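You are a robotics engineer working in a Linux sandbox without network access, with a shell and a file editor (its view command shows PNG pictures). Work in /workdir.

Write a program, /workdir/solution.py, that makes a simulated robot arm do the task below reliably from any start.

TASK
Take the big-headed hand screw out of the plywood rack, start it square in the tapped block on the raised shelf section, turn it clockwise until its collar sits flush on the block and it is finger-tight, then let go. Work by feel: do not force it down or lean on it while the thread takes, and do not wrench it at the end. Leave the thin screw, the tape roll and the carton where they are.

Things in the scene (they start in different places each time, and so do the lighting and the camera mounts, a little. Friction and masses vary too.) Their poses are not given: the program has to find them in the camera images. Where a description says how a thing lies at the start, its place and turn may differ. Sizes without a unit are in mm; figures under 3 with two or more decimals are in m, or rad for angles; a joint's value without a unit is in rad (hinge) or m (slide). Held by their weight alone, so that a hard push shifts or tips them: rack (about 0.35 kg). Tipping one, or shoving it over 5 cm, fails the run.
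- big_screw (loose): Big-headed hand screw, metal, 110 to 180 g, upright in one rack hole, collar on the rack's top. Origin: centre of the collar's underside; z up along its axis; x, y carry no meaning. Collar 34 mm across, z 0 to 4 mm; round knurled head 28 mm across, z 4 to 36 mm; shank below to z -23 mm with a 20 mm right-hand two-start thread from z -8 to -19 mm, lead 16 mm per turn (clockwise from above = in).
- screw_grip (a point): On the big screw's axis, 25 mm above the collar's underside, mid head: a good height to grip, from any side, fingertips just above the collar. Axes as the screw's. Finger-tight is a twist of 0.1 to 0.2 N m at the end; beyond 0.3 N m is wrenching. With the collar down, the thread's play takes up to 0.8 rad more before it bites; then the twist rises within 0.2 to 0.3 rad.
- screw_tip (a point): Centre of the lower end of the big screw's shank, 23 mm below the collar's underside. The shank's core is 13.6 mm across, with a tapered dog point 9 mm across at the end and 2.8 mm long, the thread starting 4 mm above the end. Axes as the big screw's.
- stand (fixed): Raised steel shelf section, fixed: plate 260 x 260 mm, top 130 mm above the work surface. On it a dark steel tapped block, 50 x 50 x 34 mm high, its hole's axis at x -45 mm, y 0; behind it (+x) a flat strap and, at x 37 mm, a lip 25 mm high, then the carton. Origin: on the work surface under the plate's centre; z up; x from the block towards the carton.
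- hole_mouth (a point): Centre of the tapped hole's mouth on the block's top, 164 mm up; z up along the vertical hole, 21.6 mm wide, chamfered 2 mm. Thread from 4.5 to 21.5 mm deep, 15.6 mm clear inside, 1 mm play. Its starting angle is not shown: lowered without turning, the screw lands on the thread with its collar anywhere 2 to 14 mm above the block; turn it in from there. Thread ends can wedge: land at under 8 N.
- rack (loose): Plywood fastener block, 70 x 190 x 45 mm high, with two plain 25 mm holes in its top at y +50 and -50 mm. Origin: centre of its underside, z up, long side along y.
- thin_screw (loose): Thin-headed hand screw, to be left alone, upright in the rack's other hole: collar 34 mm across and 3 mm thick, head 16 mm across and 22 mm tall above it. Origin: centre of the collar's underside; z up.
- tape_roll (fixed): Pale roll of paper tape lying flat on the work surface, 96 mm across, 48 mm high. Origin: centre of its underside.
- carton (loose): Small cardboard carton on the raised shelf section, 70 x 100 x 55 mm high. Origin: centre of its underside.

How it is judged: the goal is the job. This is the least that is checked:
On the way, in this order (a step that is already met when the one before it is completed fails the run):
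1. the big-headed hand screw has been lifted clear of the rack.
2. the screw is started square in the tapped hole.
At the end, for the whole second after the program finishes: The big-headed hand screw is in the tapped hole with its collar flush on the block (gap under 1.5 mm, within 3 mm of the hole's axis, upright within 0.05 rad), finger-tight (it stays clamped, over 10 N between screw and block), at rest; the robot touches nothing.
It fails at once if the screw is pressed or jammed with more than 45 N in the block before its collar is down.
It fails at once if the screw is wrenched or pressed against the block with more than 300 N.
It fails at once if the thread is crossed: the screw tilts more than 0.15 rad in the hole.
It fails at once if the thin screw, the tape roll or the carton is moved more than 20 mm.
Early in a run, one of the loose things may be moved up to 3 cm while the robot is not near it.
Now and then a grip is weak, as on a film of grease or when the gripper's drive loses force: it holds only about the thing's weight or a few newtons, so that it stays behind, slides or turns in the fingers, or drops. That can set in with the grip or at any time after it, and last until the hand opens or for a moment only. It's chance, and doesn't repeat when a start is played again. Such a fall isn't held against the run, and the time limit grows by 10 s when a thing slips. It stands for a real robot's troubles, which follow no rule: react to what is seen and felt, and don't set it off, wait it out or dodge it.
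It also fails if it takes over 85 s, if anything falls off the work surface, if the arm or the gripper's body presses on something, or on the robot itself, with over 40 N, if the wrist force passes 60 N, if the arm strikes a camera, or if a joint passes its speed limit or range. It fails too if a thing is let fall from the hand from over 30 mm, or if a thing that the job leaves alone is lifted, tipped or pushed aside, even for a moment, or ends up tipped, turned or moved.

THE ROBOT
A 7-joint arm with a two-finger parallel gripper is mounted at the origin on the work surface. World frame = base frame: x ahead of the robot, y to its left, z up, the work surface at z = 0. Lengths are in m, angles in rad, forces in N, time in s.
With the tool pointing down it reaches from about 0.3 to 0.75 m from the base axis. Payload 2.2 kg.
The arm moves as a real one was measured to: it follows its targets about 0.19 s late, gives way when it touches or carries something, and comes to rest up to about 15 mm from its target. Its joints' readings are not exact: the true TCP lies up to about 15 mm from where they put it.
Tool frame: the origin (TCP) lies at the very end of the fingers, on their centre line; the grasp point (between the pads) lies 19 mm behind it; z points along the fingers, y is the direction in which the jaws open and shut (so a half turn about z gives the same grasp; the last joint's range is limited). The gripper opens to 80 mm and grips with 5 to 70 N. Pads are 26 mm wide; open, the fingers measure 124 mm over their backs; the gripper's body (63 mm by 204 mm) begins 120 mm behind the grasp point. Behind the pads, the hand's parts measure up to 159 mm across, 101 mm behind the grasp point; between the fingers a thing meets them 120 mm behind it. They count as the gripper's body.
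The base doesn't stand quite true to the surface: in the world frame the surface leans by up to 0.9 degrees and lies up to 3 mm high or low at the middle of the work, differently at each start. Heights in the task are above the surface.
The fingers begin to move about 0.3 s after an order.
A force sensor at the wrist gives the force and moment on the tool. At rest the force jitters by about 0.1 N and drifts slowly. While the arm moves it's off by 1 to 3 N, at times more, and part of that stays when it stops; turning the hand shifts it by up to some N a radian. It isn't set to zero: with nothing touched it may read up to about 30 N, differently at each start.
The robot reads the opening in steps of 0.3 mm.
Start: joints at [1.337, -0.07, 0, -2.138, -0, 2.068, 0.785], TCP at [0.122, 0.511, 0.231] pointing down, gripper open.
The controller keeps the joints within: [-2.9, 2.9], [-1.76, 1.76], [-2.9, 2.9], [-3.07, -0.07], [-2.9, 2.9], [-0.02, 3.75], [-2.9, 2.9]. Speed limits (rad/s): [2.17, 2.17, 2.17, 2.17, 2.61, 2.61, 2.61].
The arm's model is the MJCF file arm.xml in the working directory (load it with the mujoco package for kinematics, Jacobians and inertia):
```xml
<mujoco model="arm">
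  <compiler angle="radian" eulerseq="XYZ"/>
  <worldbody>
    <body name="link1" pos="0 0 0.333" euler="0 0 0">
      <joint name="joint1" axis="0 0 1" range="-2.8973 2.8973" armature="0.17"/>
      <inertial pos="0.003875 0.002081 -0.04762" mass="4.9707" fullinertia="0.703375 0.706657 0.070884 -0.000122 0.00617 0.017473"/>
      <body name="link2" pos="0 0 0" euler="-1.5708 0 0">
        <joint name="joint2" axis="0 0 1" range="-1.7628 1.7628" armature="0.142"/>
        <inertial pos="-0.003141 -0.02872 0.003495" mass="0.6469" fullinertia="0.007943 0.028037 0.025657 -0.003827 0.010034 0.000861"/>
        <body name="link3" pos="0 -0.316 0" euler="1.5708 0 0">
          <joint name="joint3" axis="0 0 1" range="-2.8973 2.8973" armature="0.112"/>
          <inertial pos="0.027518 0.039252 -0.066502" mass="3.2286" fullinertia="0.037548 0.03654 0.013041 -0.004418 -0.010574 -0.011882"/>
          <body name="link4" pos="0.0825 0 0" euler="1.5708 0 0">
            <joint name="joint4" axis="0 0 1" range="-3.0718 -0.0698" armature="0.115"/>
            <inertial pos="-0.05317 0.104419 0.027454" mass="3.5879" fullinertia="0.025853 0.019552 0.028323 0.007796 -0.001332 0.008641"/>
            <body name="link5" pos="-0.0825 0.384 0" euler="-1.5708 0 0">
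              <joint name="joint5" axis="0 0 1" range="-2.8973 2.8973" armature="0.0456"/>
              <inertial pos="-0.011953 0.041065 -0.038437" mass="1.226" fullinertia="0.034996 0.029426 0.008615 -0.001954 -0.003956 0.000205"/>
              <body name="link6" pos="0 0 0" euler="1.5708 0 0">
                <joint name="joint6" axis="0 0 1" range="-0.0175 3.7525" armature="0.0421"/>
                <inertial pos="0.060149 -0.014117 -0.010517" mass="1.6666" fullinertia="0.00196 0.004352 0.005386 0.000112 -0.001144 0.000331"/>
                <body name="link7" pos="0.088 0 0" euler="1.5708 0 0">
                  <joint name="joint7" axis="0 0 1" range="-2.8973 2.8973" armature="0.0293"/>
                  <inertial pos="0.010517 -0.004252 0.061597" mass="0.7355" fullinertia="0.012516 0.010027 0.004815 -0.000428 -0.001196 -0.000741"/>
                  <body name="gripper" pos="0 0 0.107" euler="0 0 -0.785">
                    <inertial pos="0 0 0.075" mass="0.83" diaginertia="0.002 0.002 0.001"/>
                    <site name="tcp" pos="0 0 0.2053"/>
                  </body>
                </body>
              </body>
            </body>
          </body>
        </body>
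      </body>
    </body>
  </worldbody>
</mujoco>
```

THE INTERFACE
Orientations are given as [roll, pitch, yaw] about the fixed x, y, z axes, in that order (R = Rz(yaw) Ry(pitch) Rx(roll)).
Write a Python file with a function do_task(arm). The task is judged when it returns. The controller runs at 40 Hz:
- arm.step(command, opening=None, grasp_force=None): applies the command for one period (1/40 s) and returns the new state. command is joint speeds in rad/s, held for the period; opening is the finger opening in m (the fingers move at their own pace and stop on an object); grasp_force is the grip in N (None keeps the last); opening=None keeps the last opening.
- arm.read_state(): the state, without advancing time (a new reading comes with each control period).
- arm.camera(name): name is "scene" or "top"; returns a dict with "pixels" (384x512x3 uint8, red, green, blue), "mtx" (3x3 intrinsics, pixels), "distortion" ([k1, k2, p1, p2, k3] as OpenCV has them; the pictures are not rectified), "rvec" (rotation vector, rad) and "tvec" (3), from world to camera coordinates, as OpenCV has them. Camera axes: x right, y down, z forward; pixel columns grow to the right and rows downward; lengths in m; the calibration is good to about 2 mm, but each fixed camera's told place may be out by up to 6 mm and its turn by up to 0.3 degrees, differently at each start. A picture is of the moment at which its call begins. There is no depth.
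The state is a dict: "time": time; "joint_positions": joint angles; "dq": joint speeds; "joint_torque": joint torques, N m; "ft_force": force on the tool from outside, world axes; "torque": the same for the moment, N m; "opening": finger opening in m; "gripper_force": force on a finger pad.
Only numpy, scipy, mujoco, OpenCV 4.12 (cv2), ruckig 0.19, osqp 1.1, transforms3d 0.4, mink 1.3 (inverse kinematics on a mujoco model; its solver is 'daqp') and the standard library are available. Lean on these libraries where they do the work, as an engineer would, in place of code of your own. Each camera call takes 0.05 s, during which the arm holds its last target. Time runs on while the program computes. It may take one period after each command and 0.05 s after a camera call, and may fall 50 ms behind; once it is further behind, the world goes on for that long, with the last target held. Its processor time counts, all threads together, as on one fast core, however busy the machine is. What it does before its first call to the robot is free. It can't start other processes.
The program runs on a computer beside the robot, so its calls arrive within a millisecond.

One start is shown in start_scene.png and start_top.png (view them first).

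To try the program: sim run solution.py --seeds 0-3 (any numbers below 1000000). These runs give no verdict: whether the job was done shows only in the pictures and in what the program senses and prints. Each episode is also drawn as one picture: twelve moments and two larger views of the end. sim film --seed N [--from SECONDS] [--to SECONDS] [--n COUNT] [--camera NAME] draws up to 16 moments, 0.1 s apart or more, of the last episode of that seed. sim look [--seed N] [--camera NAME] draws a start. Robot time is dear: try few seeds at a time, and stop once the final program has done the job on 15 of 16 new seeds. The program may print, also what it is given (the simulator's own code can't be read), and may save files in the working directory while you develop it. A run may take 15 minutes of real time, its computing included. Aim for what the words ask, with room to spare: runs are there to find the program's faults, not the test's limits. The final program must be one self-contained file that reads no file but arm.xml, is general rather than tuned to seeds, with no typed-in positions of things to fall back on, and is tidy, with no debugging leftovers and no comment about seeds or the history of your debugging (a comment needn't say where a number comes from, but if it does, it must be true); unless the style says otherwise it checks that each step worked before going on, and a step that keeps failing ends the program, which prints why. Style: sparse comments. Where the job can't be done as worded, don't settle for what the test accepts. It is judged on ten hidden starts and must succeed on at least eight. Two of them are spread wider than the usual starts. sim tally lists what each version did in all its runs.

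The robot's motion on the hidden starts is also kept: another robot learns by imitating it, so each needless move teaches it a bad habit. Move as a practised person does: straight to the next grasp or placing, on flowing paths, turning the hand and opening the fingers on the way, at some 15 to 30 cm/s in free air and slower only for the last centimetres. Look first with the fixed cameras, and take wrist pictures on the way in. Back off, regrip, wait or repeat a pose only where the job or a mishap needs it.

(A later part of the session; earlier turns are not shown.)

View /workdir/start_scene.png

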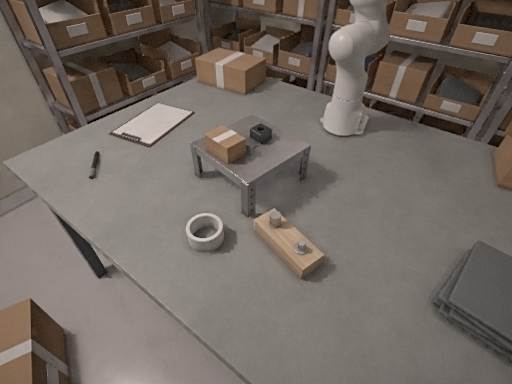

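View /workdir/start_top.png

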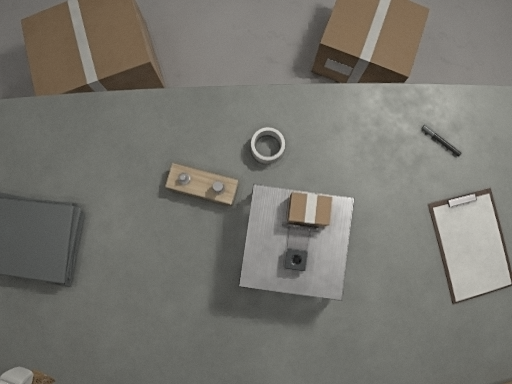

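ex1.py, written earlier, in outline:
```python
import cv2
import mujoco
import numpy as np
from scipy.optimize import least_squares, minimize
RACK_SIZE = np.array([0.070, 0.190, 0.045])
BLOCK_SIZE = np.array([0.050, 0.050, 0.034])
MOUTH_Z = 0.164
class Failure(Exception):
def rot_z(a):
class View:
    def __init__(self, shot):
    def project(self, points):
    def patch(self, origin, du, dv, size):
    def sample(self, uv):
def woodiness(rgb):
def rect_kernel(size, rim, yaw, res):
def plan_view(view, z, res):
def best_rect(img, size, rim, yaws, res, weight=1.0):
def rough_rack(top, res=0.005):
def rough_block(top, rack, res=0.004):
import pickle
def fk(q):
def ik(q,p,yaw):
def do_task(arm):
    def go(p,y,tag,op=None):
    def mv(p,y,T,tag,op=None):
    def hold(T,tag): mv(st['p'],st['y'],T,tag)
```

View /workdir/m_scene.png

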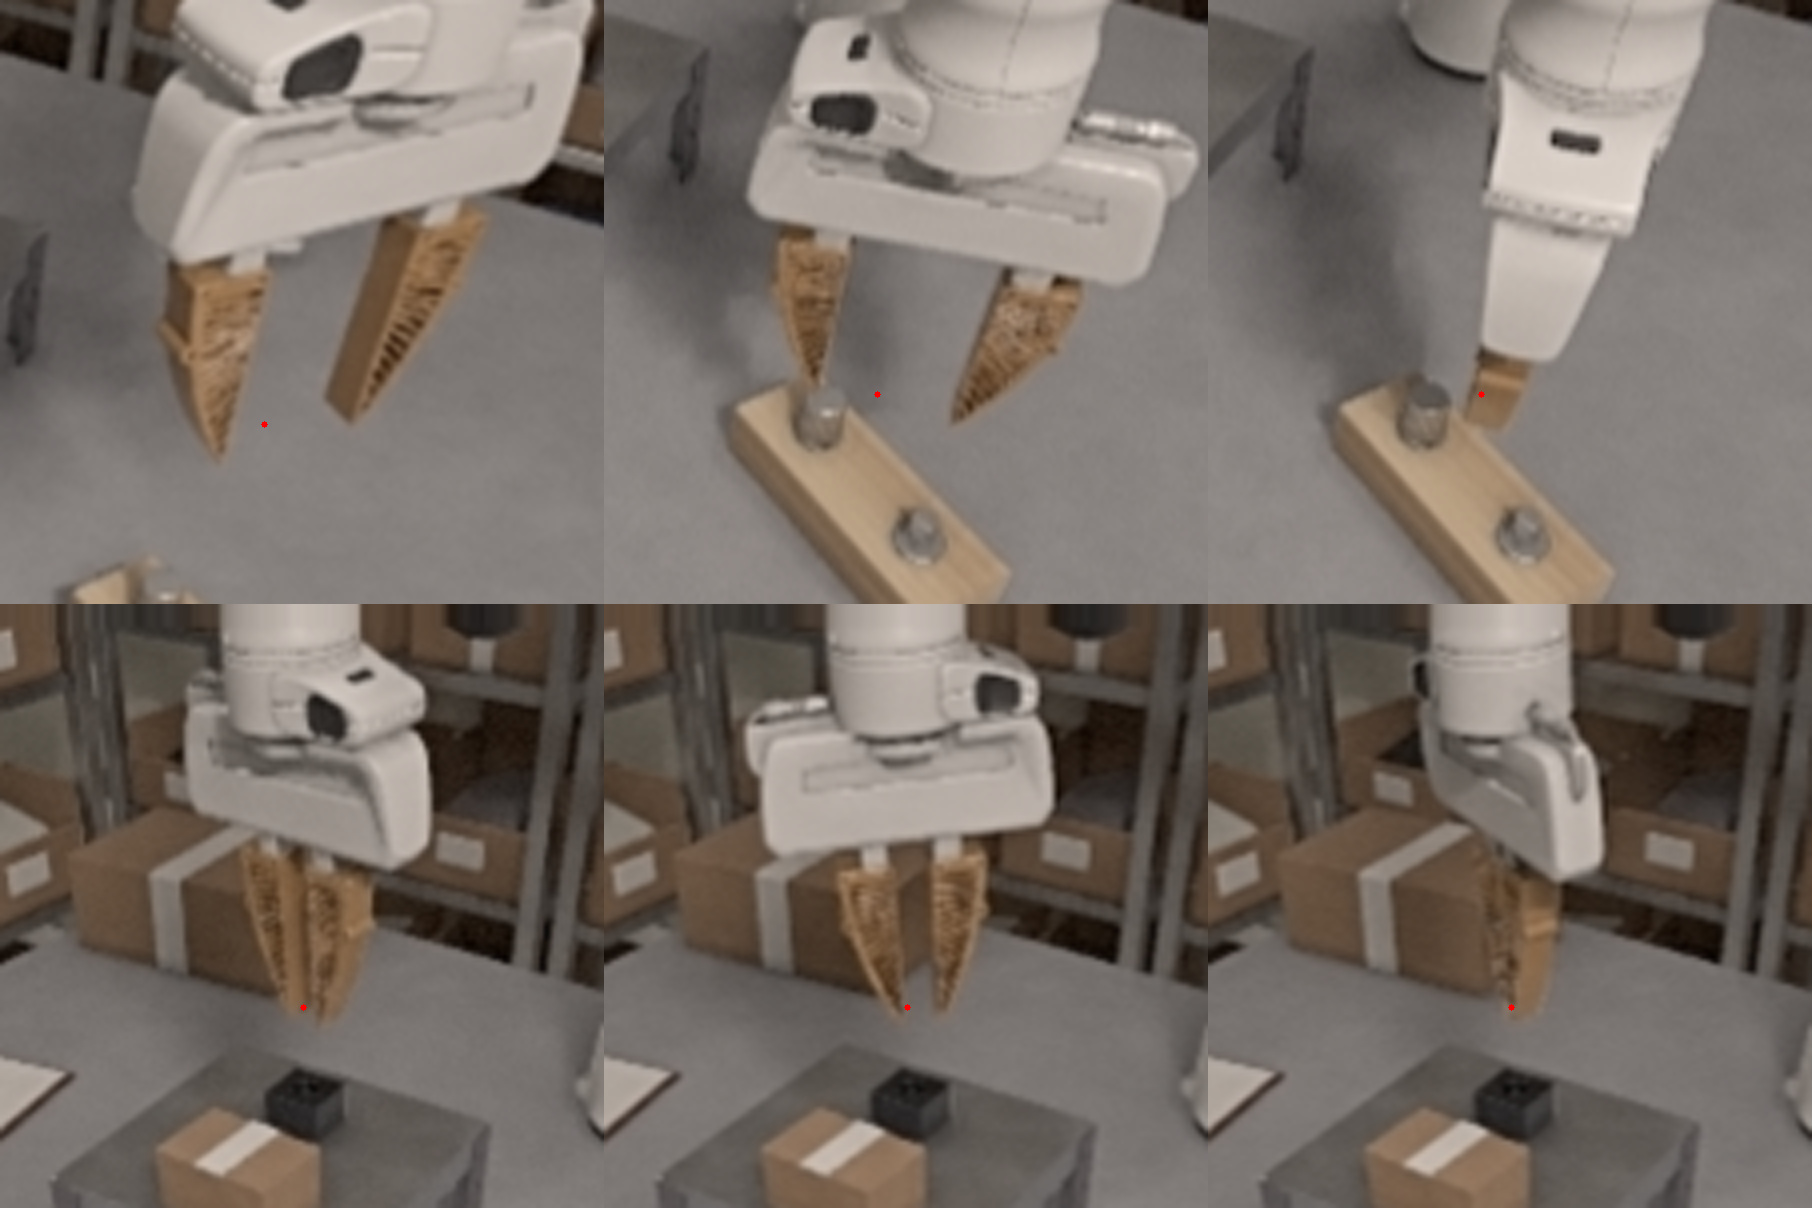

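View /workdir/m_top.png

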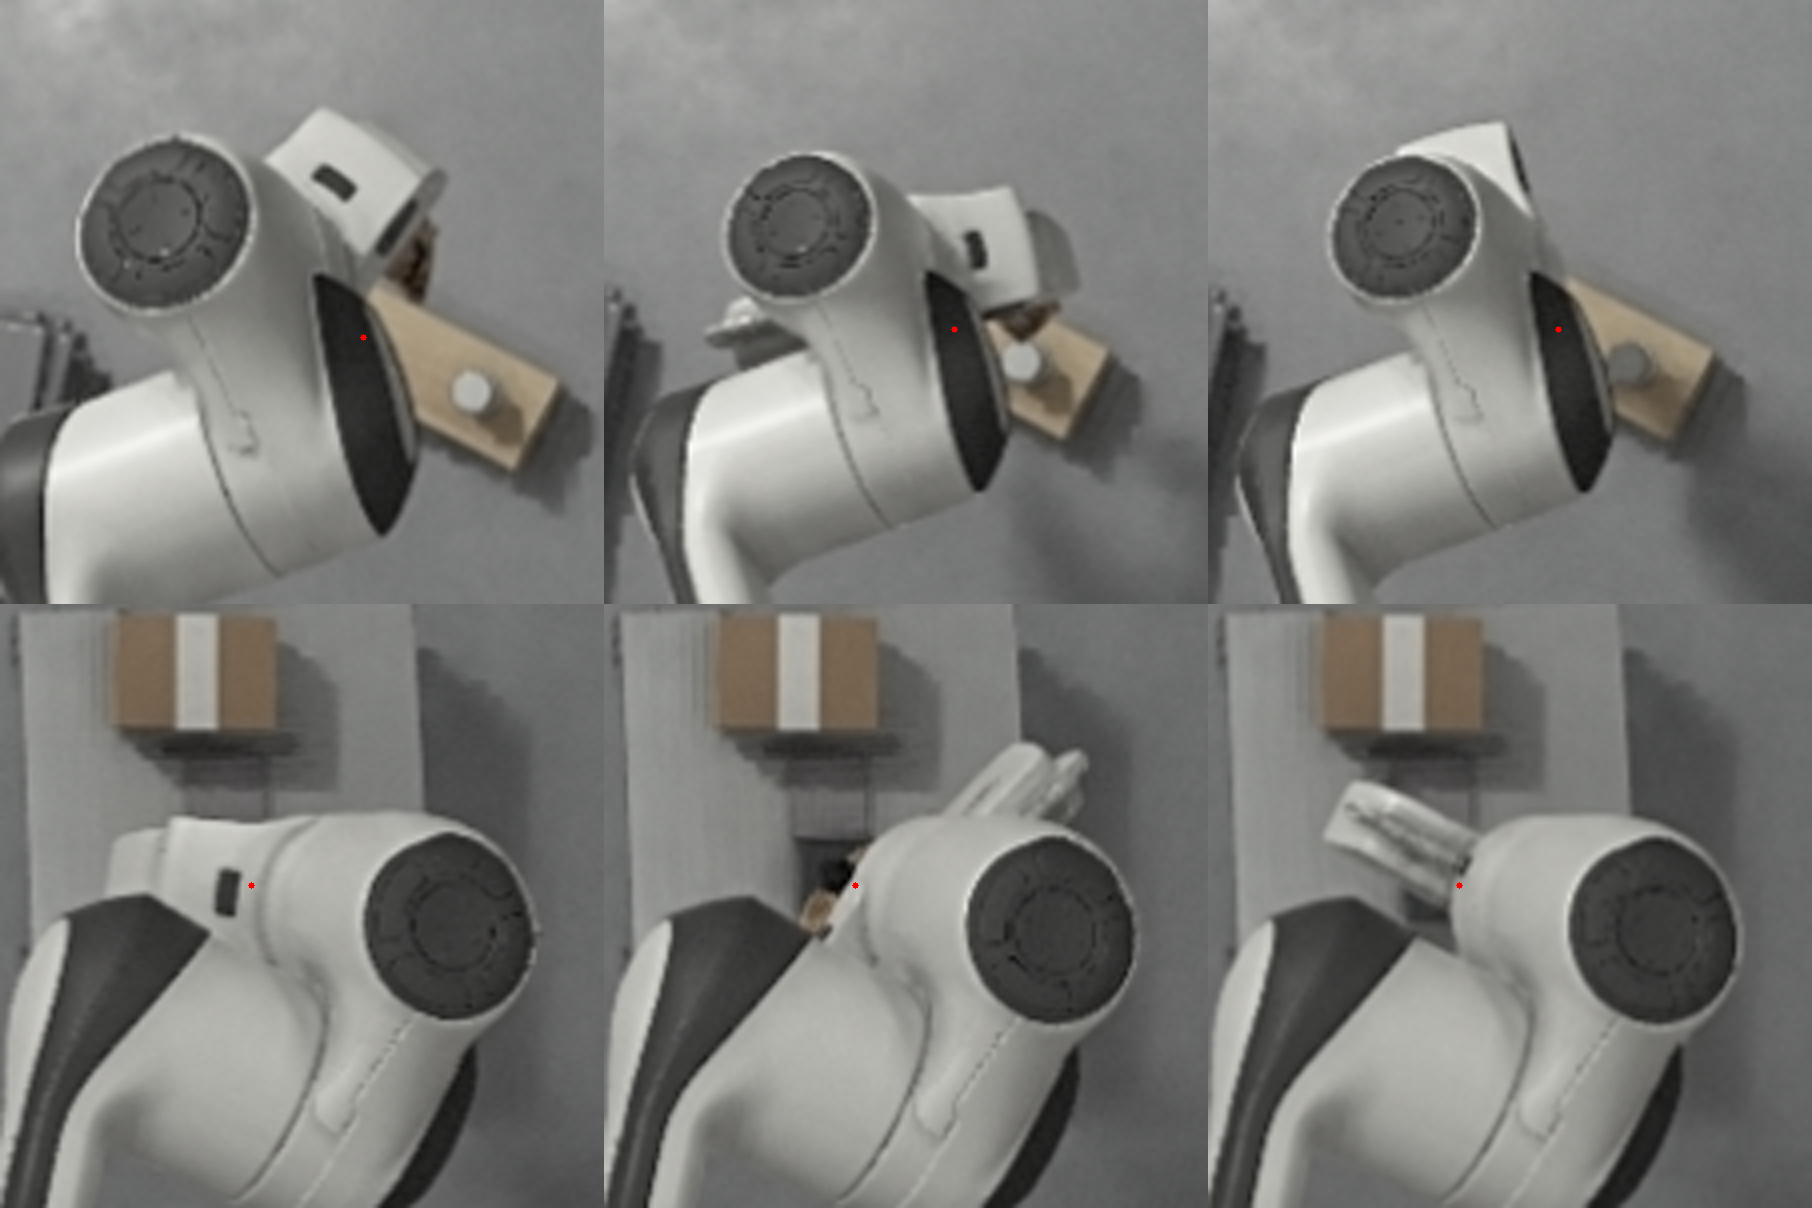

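```bash
cd /workdir; cat > t3.py <<'E'
import pickle
from ex1 import *
np.set_printoptions(precision=3,suppress=True,linewidth=200)
L,S=pickle.load(open('ex1.pkl','rb'))
A=lambda k:np.array([l[k] for l in L])
q,dq,tau,qt,t,F,T=A('joint_positions'),A('dq'),A('joint_torque'),A('qt'),A('time'),A('ft_force'),A('torque')
g=[];Js=[];Ms=[]
for a,b in zip(q,dq):
    D.qpos[:]=a;D.qvel[:]=b;mujoco.mj_forward(M,D);g.append(D.qfrc_bias.copy());Js.append(fk(a)[2]);Ms.append(np.array([ (lambda r:(mujoco.mj_mulM(M,D,r,e),r)[1])(np.zeros(7)) for e in np.eye(7)]))
g=np.array(g);Js=np.array(Js);Ms=np.array(Ms)
for i in list(range(0,len(L),40)): print('%.2f'%t[i],L[i]['tag'],(tau-g)[i],dq[i])
sp=np.where(A('tag')=='spin')[0][20:60]
print(np.c_[F[sp]-F[0],T[sp]-T[0],tau[sp,6],dq[sp,6],(qt-q)[sp,6]])
print('noise',q[120:138].std(0)*1e3,dq[120:138].std(0),tau[120:138].std(0))
pickle.dump((q,dq,tau,qt,t,F,T,g,Js,Ms),open('id.pkl','wb'))
pr=np.where(A('tag')=='press')[0]; i=pr[F[pr,2].argmax()]; R=fk(q[i])[1]; print(R, F[i-3:i+20].mean(0)-F[pr[100:130]].mean(0),T[i-3:i+20].mean(0)-T[pr[100:130]].mean(0))
E
python t3.py
```

```text
0.23 a [ 0.705 -0.159  0.633 -0.249  0.053 -0.149 -0.011] [-0.     0.001  0.001 -0.002  0.001 -0.    -0.   ]
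1.23 a [-0.741 -1.789 -0.098 -0.356 -0.381 -0.414 -0.414] [-0.632 -0.123 -0.012 -0.1    0.     0.001 -0.436]
2.23 a [ 1.13  -0.492  1.802  1.243 -0.064 -0.822 -0.278] [-0.35   0.388  0.001  0.489  0.    -0.114 -0.202]
3.23 h [ 0.194 -0.242  1.28   1.389 -0.086 -0.739 -0.297] [-0.001  0.002 -0.001  0.002  0.     0.     0.001]
4.33 a [-0.184  0.844  0.751 -1.127  0.202  0.445  0.513] [-0.002  0.091  0.002 -0.003 -0.001  0.002  0.38 ]
5.33 h [-0.315 -1.093  0.978 -0.126  0.171  0.634  0.368] [ 0.001  0.036  0.003 -0.013  0.     0.048  0.165]
6.42 a [-0.282 -0.606  0.822 -0.338  0.187  0.588  0.436] [-0.    -0.001  0.001  0.002  0.    -0.     0.   ]
7.42 a [-0.021 -0.494  1.074 -0.487  0.044  0.406 -0.352] [ 0.002  0.003  0.    -0.002  0.     0.004 -1.839]
8.43 h [ 0.154 -0.487  1.258 -0.518 -0.108  0.433 -0.315] [ 0.002  0.    -0.    -0.     0.     0.    -0.003]
9.53 a [ 0.194 -5.409  1.338  2.899 -0.068 -0.793 -0.464] [ 0.002 -0.185 -0.002  0.177 -0.001 -0.342 -0.001]
10.53 a [-1.384 -2.921  0.009 -0.964 -0.106 -0.718 -0.484] [-0.079 -0.022 -0.001 -0.06  -0.     0.002 -0.275]
11.53 a [-0.82  -1.96  -0.371 -0.193 -0.271  0.608 -0.356] [-0.659 -0.452  0.001 -0.509  0.001  0.05  -1.516]
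12.53 h [-0.446 -2.423  0.83  -0.371 -0.178  0.72  -0.316] [-0.034  0.001 -0.    -0.004  0.     0.006 -0.118]
13.62 spin [-0.761 -2.308  0.541 -0.365 -0.231  0.751 -0.374] [-0.001  0.001  0.001 -0.002 -0.001 -0.002 -0.   ]
14.62 spin [-0.789 -2.156  0.343 -0.563 -0.035  0.598  0.42 ] [-0.001 -0.003  0.001 -0.    -0.001  0.001  1.08 ]
15.62 spin [-0.746 -2.049  0.321 -0.704 -0.023  0.453  0.35 ] [ 0.002 -0.001 -0.    -0.     0.001  0.003  1.079]
16.62 spin [-0.804 -2.135  0.389 -0.614 -0.078  0.52   0.321] [-0.     0.002  0.     0.002  0.002 -0.001  1.082]
17.62 spin [-0.878 -2.217  0.385 -0.428  0.027  0.576  0.483] [ 0.001  0.     0.    -0.001  0.001 -0.001  1.08 ]
18.62 h [-0.771 -2.139  0.445 -0.368 -0.003  0.61   0.425] [ 0.001  0.001  0.    -0.001 -0.    -0.002  1.08 ]
19.73 a [-0.885 -2.205  0.278 -0.38   0.03   0.605  0.408] [-0.001 -0.002 -0.001 -0.    -0.001 -0.001 -0.   ]
20.73 a [-0.526 -2.226  0.413 -0.267 -0.158  0.613 -0.446] [-0.001 -0.001  0.002  0.    -0.001 -0.    -1.114]
21.73 a [-0.676 -2.165  0.432 -0.289 -0.078  0.53  -0.244] [-0.    -0.001 -0.    -0.002 -0.001 -0.    -0.881]
22.73 h [-0.548 -2.127  0.623 -0.315 -0.261  0.562 -0.386] [ 0.002  0.     0.     0.001  0.001 -0.001 -0.001]
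23.82 slow0 [-0.18  -1.536  0.525  0.034 -0.189  0.62  -0.386] [ 0.     0.     0.004 -0.001  0.001  0.009  0.   ]
24.82 slow0 [-0.367 -1.32   0.111  0.053 -0.253  0.425 -0.381] [-0.001  0.002  0.     0.001  0.    -0.     0.002]
25.82 slow0 [-0.966 -2.151 -0.191 -0.545 -0.206  0.224 -0.396] [-0.011 -0.028 -0.001 -0.027 -0.001  0.    -0.007]
26.82 slow0 [-0.526 -1.601  0.178  0.065 -0.205  0.243 -0.391] [-0.001  0.001  0.002  0.001  0.     0.001  0.001]
27.82 slow1 [ 0.592 -1.21   0.558  0.431  0.025  0.435 -0.144] [ 0.01   0.     0.006  0.    -0.    -0.     0.   ]
28.82 slow1 [-0.37  -1.258 -0.08   0.406 -0.085  0.407  0.039] [-0.001  0.002  0.001  0.    -0.001 -0.001  0.   ]
29.82 slow1 [-1.056 -0.594 -0.486  0.957 -0.247  0.565 -0.428] [-0.02  -0.    -0.    -0.    -0.     0.002  0.   ]
30.82 slow1 [ 0.086 -0.495  0.121  1.076 -0.16   0.523 -0.3  ] [-0.     0.001  0.001  0.002  0.     0.002 -0.   ]
31.82 slow2 [ 0.552 -1.73   0.545  1.419  0.008  0.147 -0.138] [ 0.    -0.    -0.     0.01  -0.002  0.001  0.   ]
32.83 slow2 [ 0.494 -1.152  0.552  0.396  0.009 -0.278 -0.068] [-0.001 -0.     0.001  0.    -0.     0.002  0.002]
33.83 slow2 [ 0.463 -0.266  0.44  -0.524  0.041  0.495 -0.023] [-0.     0.01  -0.001 -0.01   0.001  0.001 -0.001]
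34.83 slow2 [ 0.493 -1.067  0.496  0.411 -0.109  0.473 -0.101] [ 0.002  0.001 -0.001 -0.     0.     0.001 -0.002]
35.83 a [ 0.536 -1.961  0.564  1.326  0.036  0.127 -0.089] [ 0.     0.001  0.001 -0.001 -0.     0.     0.001]
36.83 a [-0.856 -2.062 -0.444 -0.609 -0.139 -0.762 -0.495] [-0.084 -0.203 -0.    -0.161 -0.001 -0.038 -2.019]
37.83 a [-0.732  0.751 -0.228 -1.339 -0.278  0.513 -0.364] [ 0.002  0.012  0.    -0.206 -0.001  0.238 -0.008]
38.83 h [-0.74  -0.395 -0.314 -0.433 -0.202  0.467 -0.403] [-0.001  0.001 -0.    -0.001 -0.001  0.001 -0.001]
39.83 press [-0.737  0.023 -0.254 -0.768 -0.176  0.556 -0.419] [-0.     0.021  0.001 -0.013  0.001  0.031 -0.001]
40.83 press [-0.749  0.129 -0.233 -0.697 -0.197  0.547 -0.443] [-0.     0.022  0.    -0.015 -0.     0.034  0.001]
41.83 press [-0.684  0.088 -0.265 -0.763 -0.138  0.473 -0.371] [-0.     0.022 -0.002 -0.012 -0.     0.034  0.   ]
42.83 press [-0.78   0.814 -0.252 -1.277 -0.233  0.698 -0.449] [ 0.     0.001  0.002  0.     0.001 -0.    -0.   ]
43.83 press [-0.74   2.919 -0.283 -3.071 -0.198  0.965 -0.358] [ 0.     0.    -0.003 -0.003  0.001  0.003 -0.001]
44.83 press [-0.721  3.857 -0.27  -3.802 -0.214  1.254 -0.311] [ 0.002  0.001  0.001  0.    -0.001 -0.     0.002]
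45.92 press [-0.685  2.77  -0.22  -2.869 -0.149  1.002 -0.388] [ 0.001  0.     0.002  0.001 -0.001 -0.001 -0.001]
46.92 press [-0.726  0.652 -0.282 -1.078 -0.184  0.452 -0.376] [ 0.001 -0.001 -0.001 -0.     0.    -0.001 -0.   ]
[[-2.013  1.059  0.229 -0.096 -0.117  0.017  0.372  1.053  0.228]
 [-1.555 -0.126  0.525 -0.109 -0.111  0.004  0.453  1.057  0.228]
 [ 0.338 -0.054 -0.166 -0.111 -0.127  0.018  0.332  1.064  0.229]
 [-0.541  0.442 -1.134 -0.107 -0.11   0.009  0.368  1.066  0.229]
 [ 0.05  -0.746  0.146 -0.098 -0.123  0.017  0.394  1.07   0.229]
 [-0.612  0.44  -0.54  -0.105 -0.109  0.013  0.396  1.072  0.23 ]
 [ 0.027  1.104 -0.13  -0.117 -0.105  0.001  0.398  1.074  0.23 ]
 [ 0.633  1.26   0.109 -0.114 -0.11   0.012  0.379  1.075  0.23 ]
 [ 0.267  0.594 -0.109 -0.116 -0.105  0.004  0.344  1.076  0.23 ]
 [ 0.651  0.362 -0.285 -0.113 -0.107 -0.001  0.288  1.078  0.23 ]
 [ 0.195  0.992  0.508 -0.115 -0.094  0.005  0.344  1.078  0.23 ]
 [-0.119  0.33   0.235 -0.114 -0.098 -0.004  0.389  1.078  0.231]
 [ 0.257  0.735  0.25  -0.124 -0.105  0.009  0.267  1.079  0.231]
 [-0.187  1.145 -0.202 -0.111 -0.089 -0.001  0.424  1.077  0.231]
 [ 0.092  0.233 -0.183 -0.109 -0.094 -0.01   0.365  1.079  0.231]
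 [-0.021  0.904 -0.025 -0.115 -0.089 -0.008  0.356  1.082  0.231]
 [ 0.153  1.362 -0.346 -0.114 -0.098  0.001  0.32   1.08   0.231]
 [-0.124  0.368  0.069 -0.11  -0.086 -0.005  0.352  1.079  0.231]
 [ 0.168 -0.526  0.121 -0.111 -0.084 -0.008  0.327  1.081  0.231]
 [-0.002 -0.539  0.107 -0.12  -0.079 -0.006  0.345  1.081  0.231]
 [ 0.499 -0.082  0.205 -0.122 -0.08  -0.006  0.418  1.08   0.231]
 [ 0.455 -0.837  0.298 -0.116 -0.079 -0.004  0.322  1.08   0.231]
 [-0.049 -0.92  -0.608 -0.125 -0.084 -0.003  0.317  1.081  0.231]
 [-0.689  0.412  0.197 -0.118 -0.069 -0.007  0.412  1.081  0.231]
 [-0.685  0.219  0.724 -0.115 -0.069 -0.009  0.327  1.081  0.231]
 [-0.146  2.044  0.359 -0.11  -0.066 -0.014  0.354  1.08   0.231]
 [ 0.073  0.488  0.339 -0.118 -0.07  -0.009  0.318  1.079  0.231]
 [-0.021 -0.482  0.109 -0.121 -0.061 -0.012  0.249  1.082  0.231]
 [-0.6    0.18   0.189 -0.117 -0.063 -0.009  0.297  1.079  0.231]
 [-1.124 -1.13   0.633 -0.115 -0.06  -0.009  0.278  1.083  0.231]
 [-0.325 -0.143  0.144 -0.125 -0.054 -0.014  0.426  1.082  0.231]
 [-0.61  -0.407 -0.222 -0.115 -0.049 -0.011  0.399  1.082  0.231]
 [-0.85  -0.149 -0.049 -0.12  -0.046 -0.014  0.437  1.082  0.231]
 [-0.237  0.667  0.069 -0.112 -0.046 -0.018  0.431  1.082  0.231]
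 [-0.321  0.764 -0.138 -0.117 -0.046 -0.017  0.408  1.083  0.231]
 [-0.055  0.472 -0.58  -0.122 -0.049 -0.016  0.342  1.079  0.231]
 [-0.686 -0.641 -0.712 -0.118 -0.039 -0.013  0.285  1.082  0.231]
 [-0.991 -0.742 -0.2   -0.117 -0.034 -0.005  0.372  1.082  0.231]
 [-0.615 -0.548  0.302 -0.111 -0.036 -0.009  0.253  1.081  0.231]
 [ 0.109  0.325  1.611 -0.11  -0.041 -0.004  0.379  1.083  0.231]]
noise [0.031 0.021 0.034 0.023 0.033 0.032 0.037] [0.001 0.001 0.001 0.001 0.001 0.001 0.001] [0.047 0.044 0.036 0.043 0.055 0.039 0.057]
[[ 0.012  1.    -0.006]
 [ 1.    -0.012  0.005]
 [ 0.005 -0.006 -1.   ]] [-5.468  3.637 16.02 ] [1.202 1.765 0.026]
```

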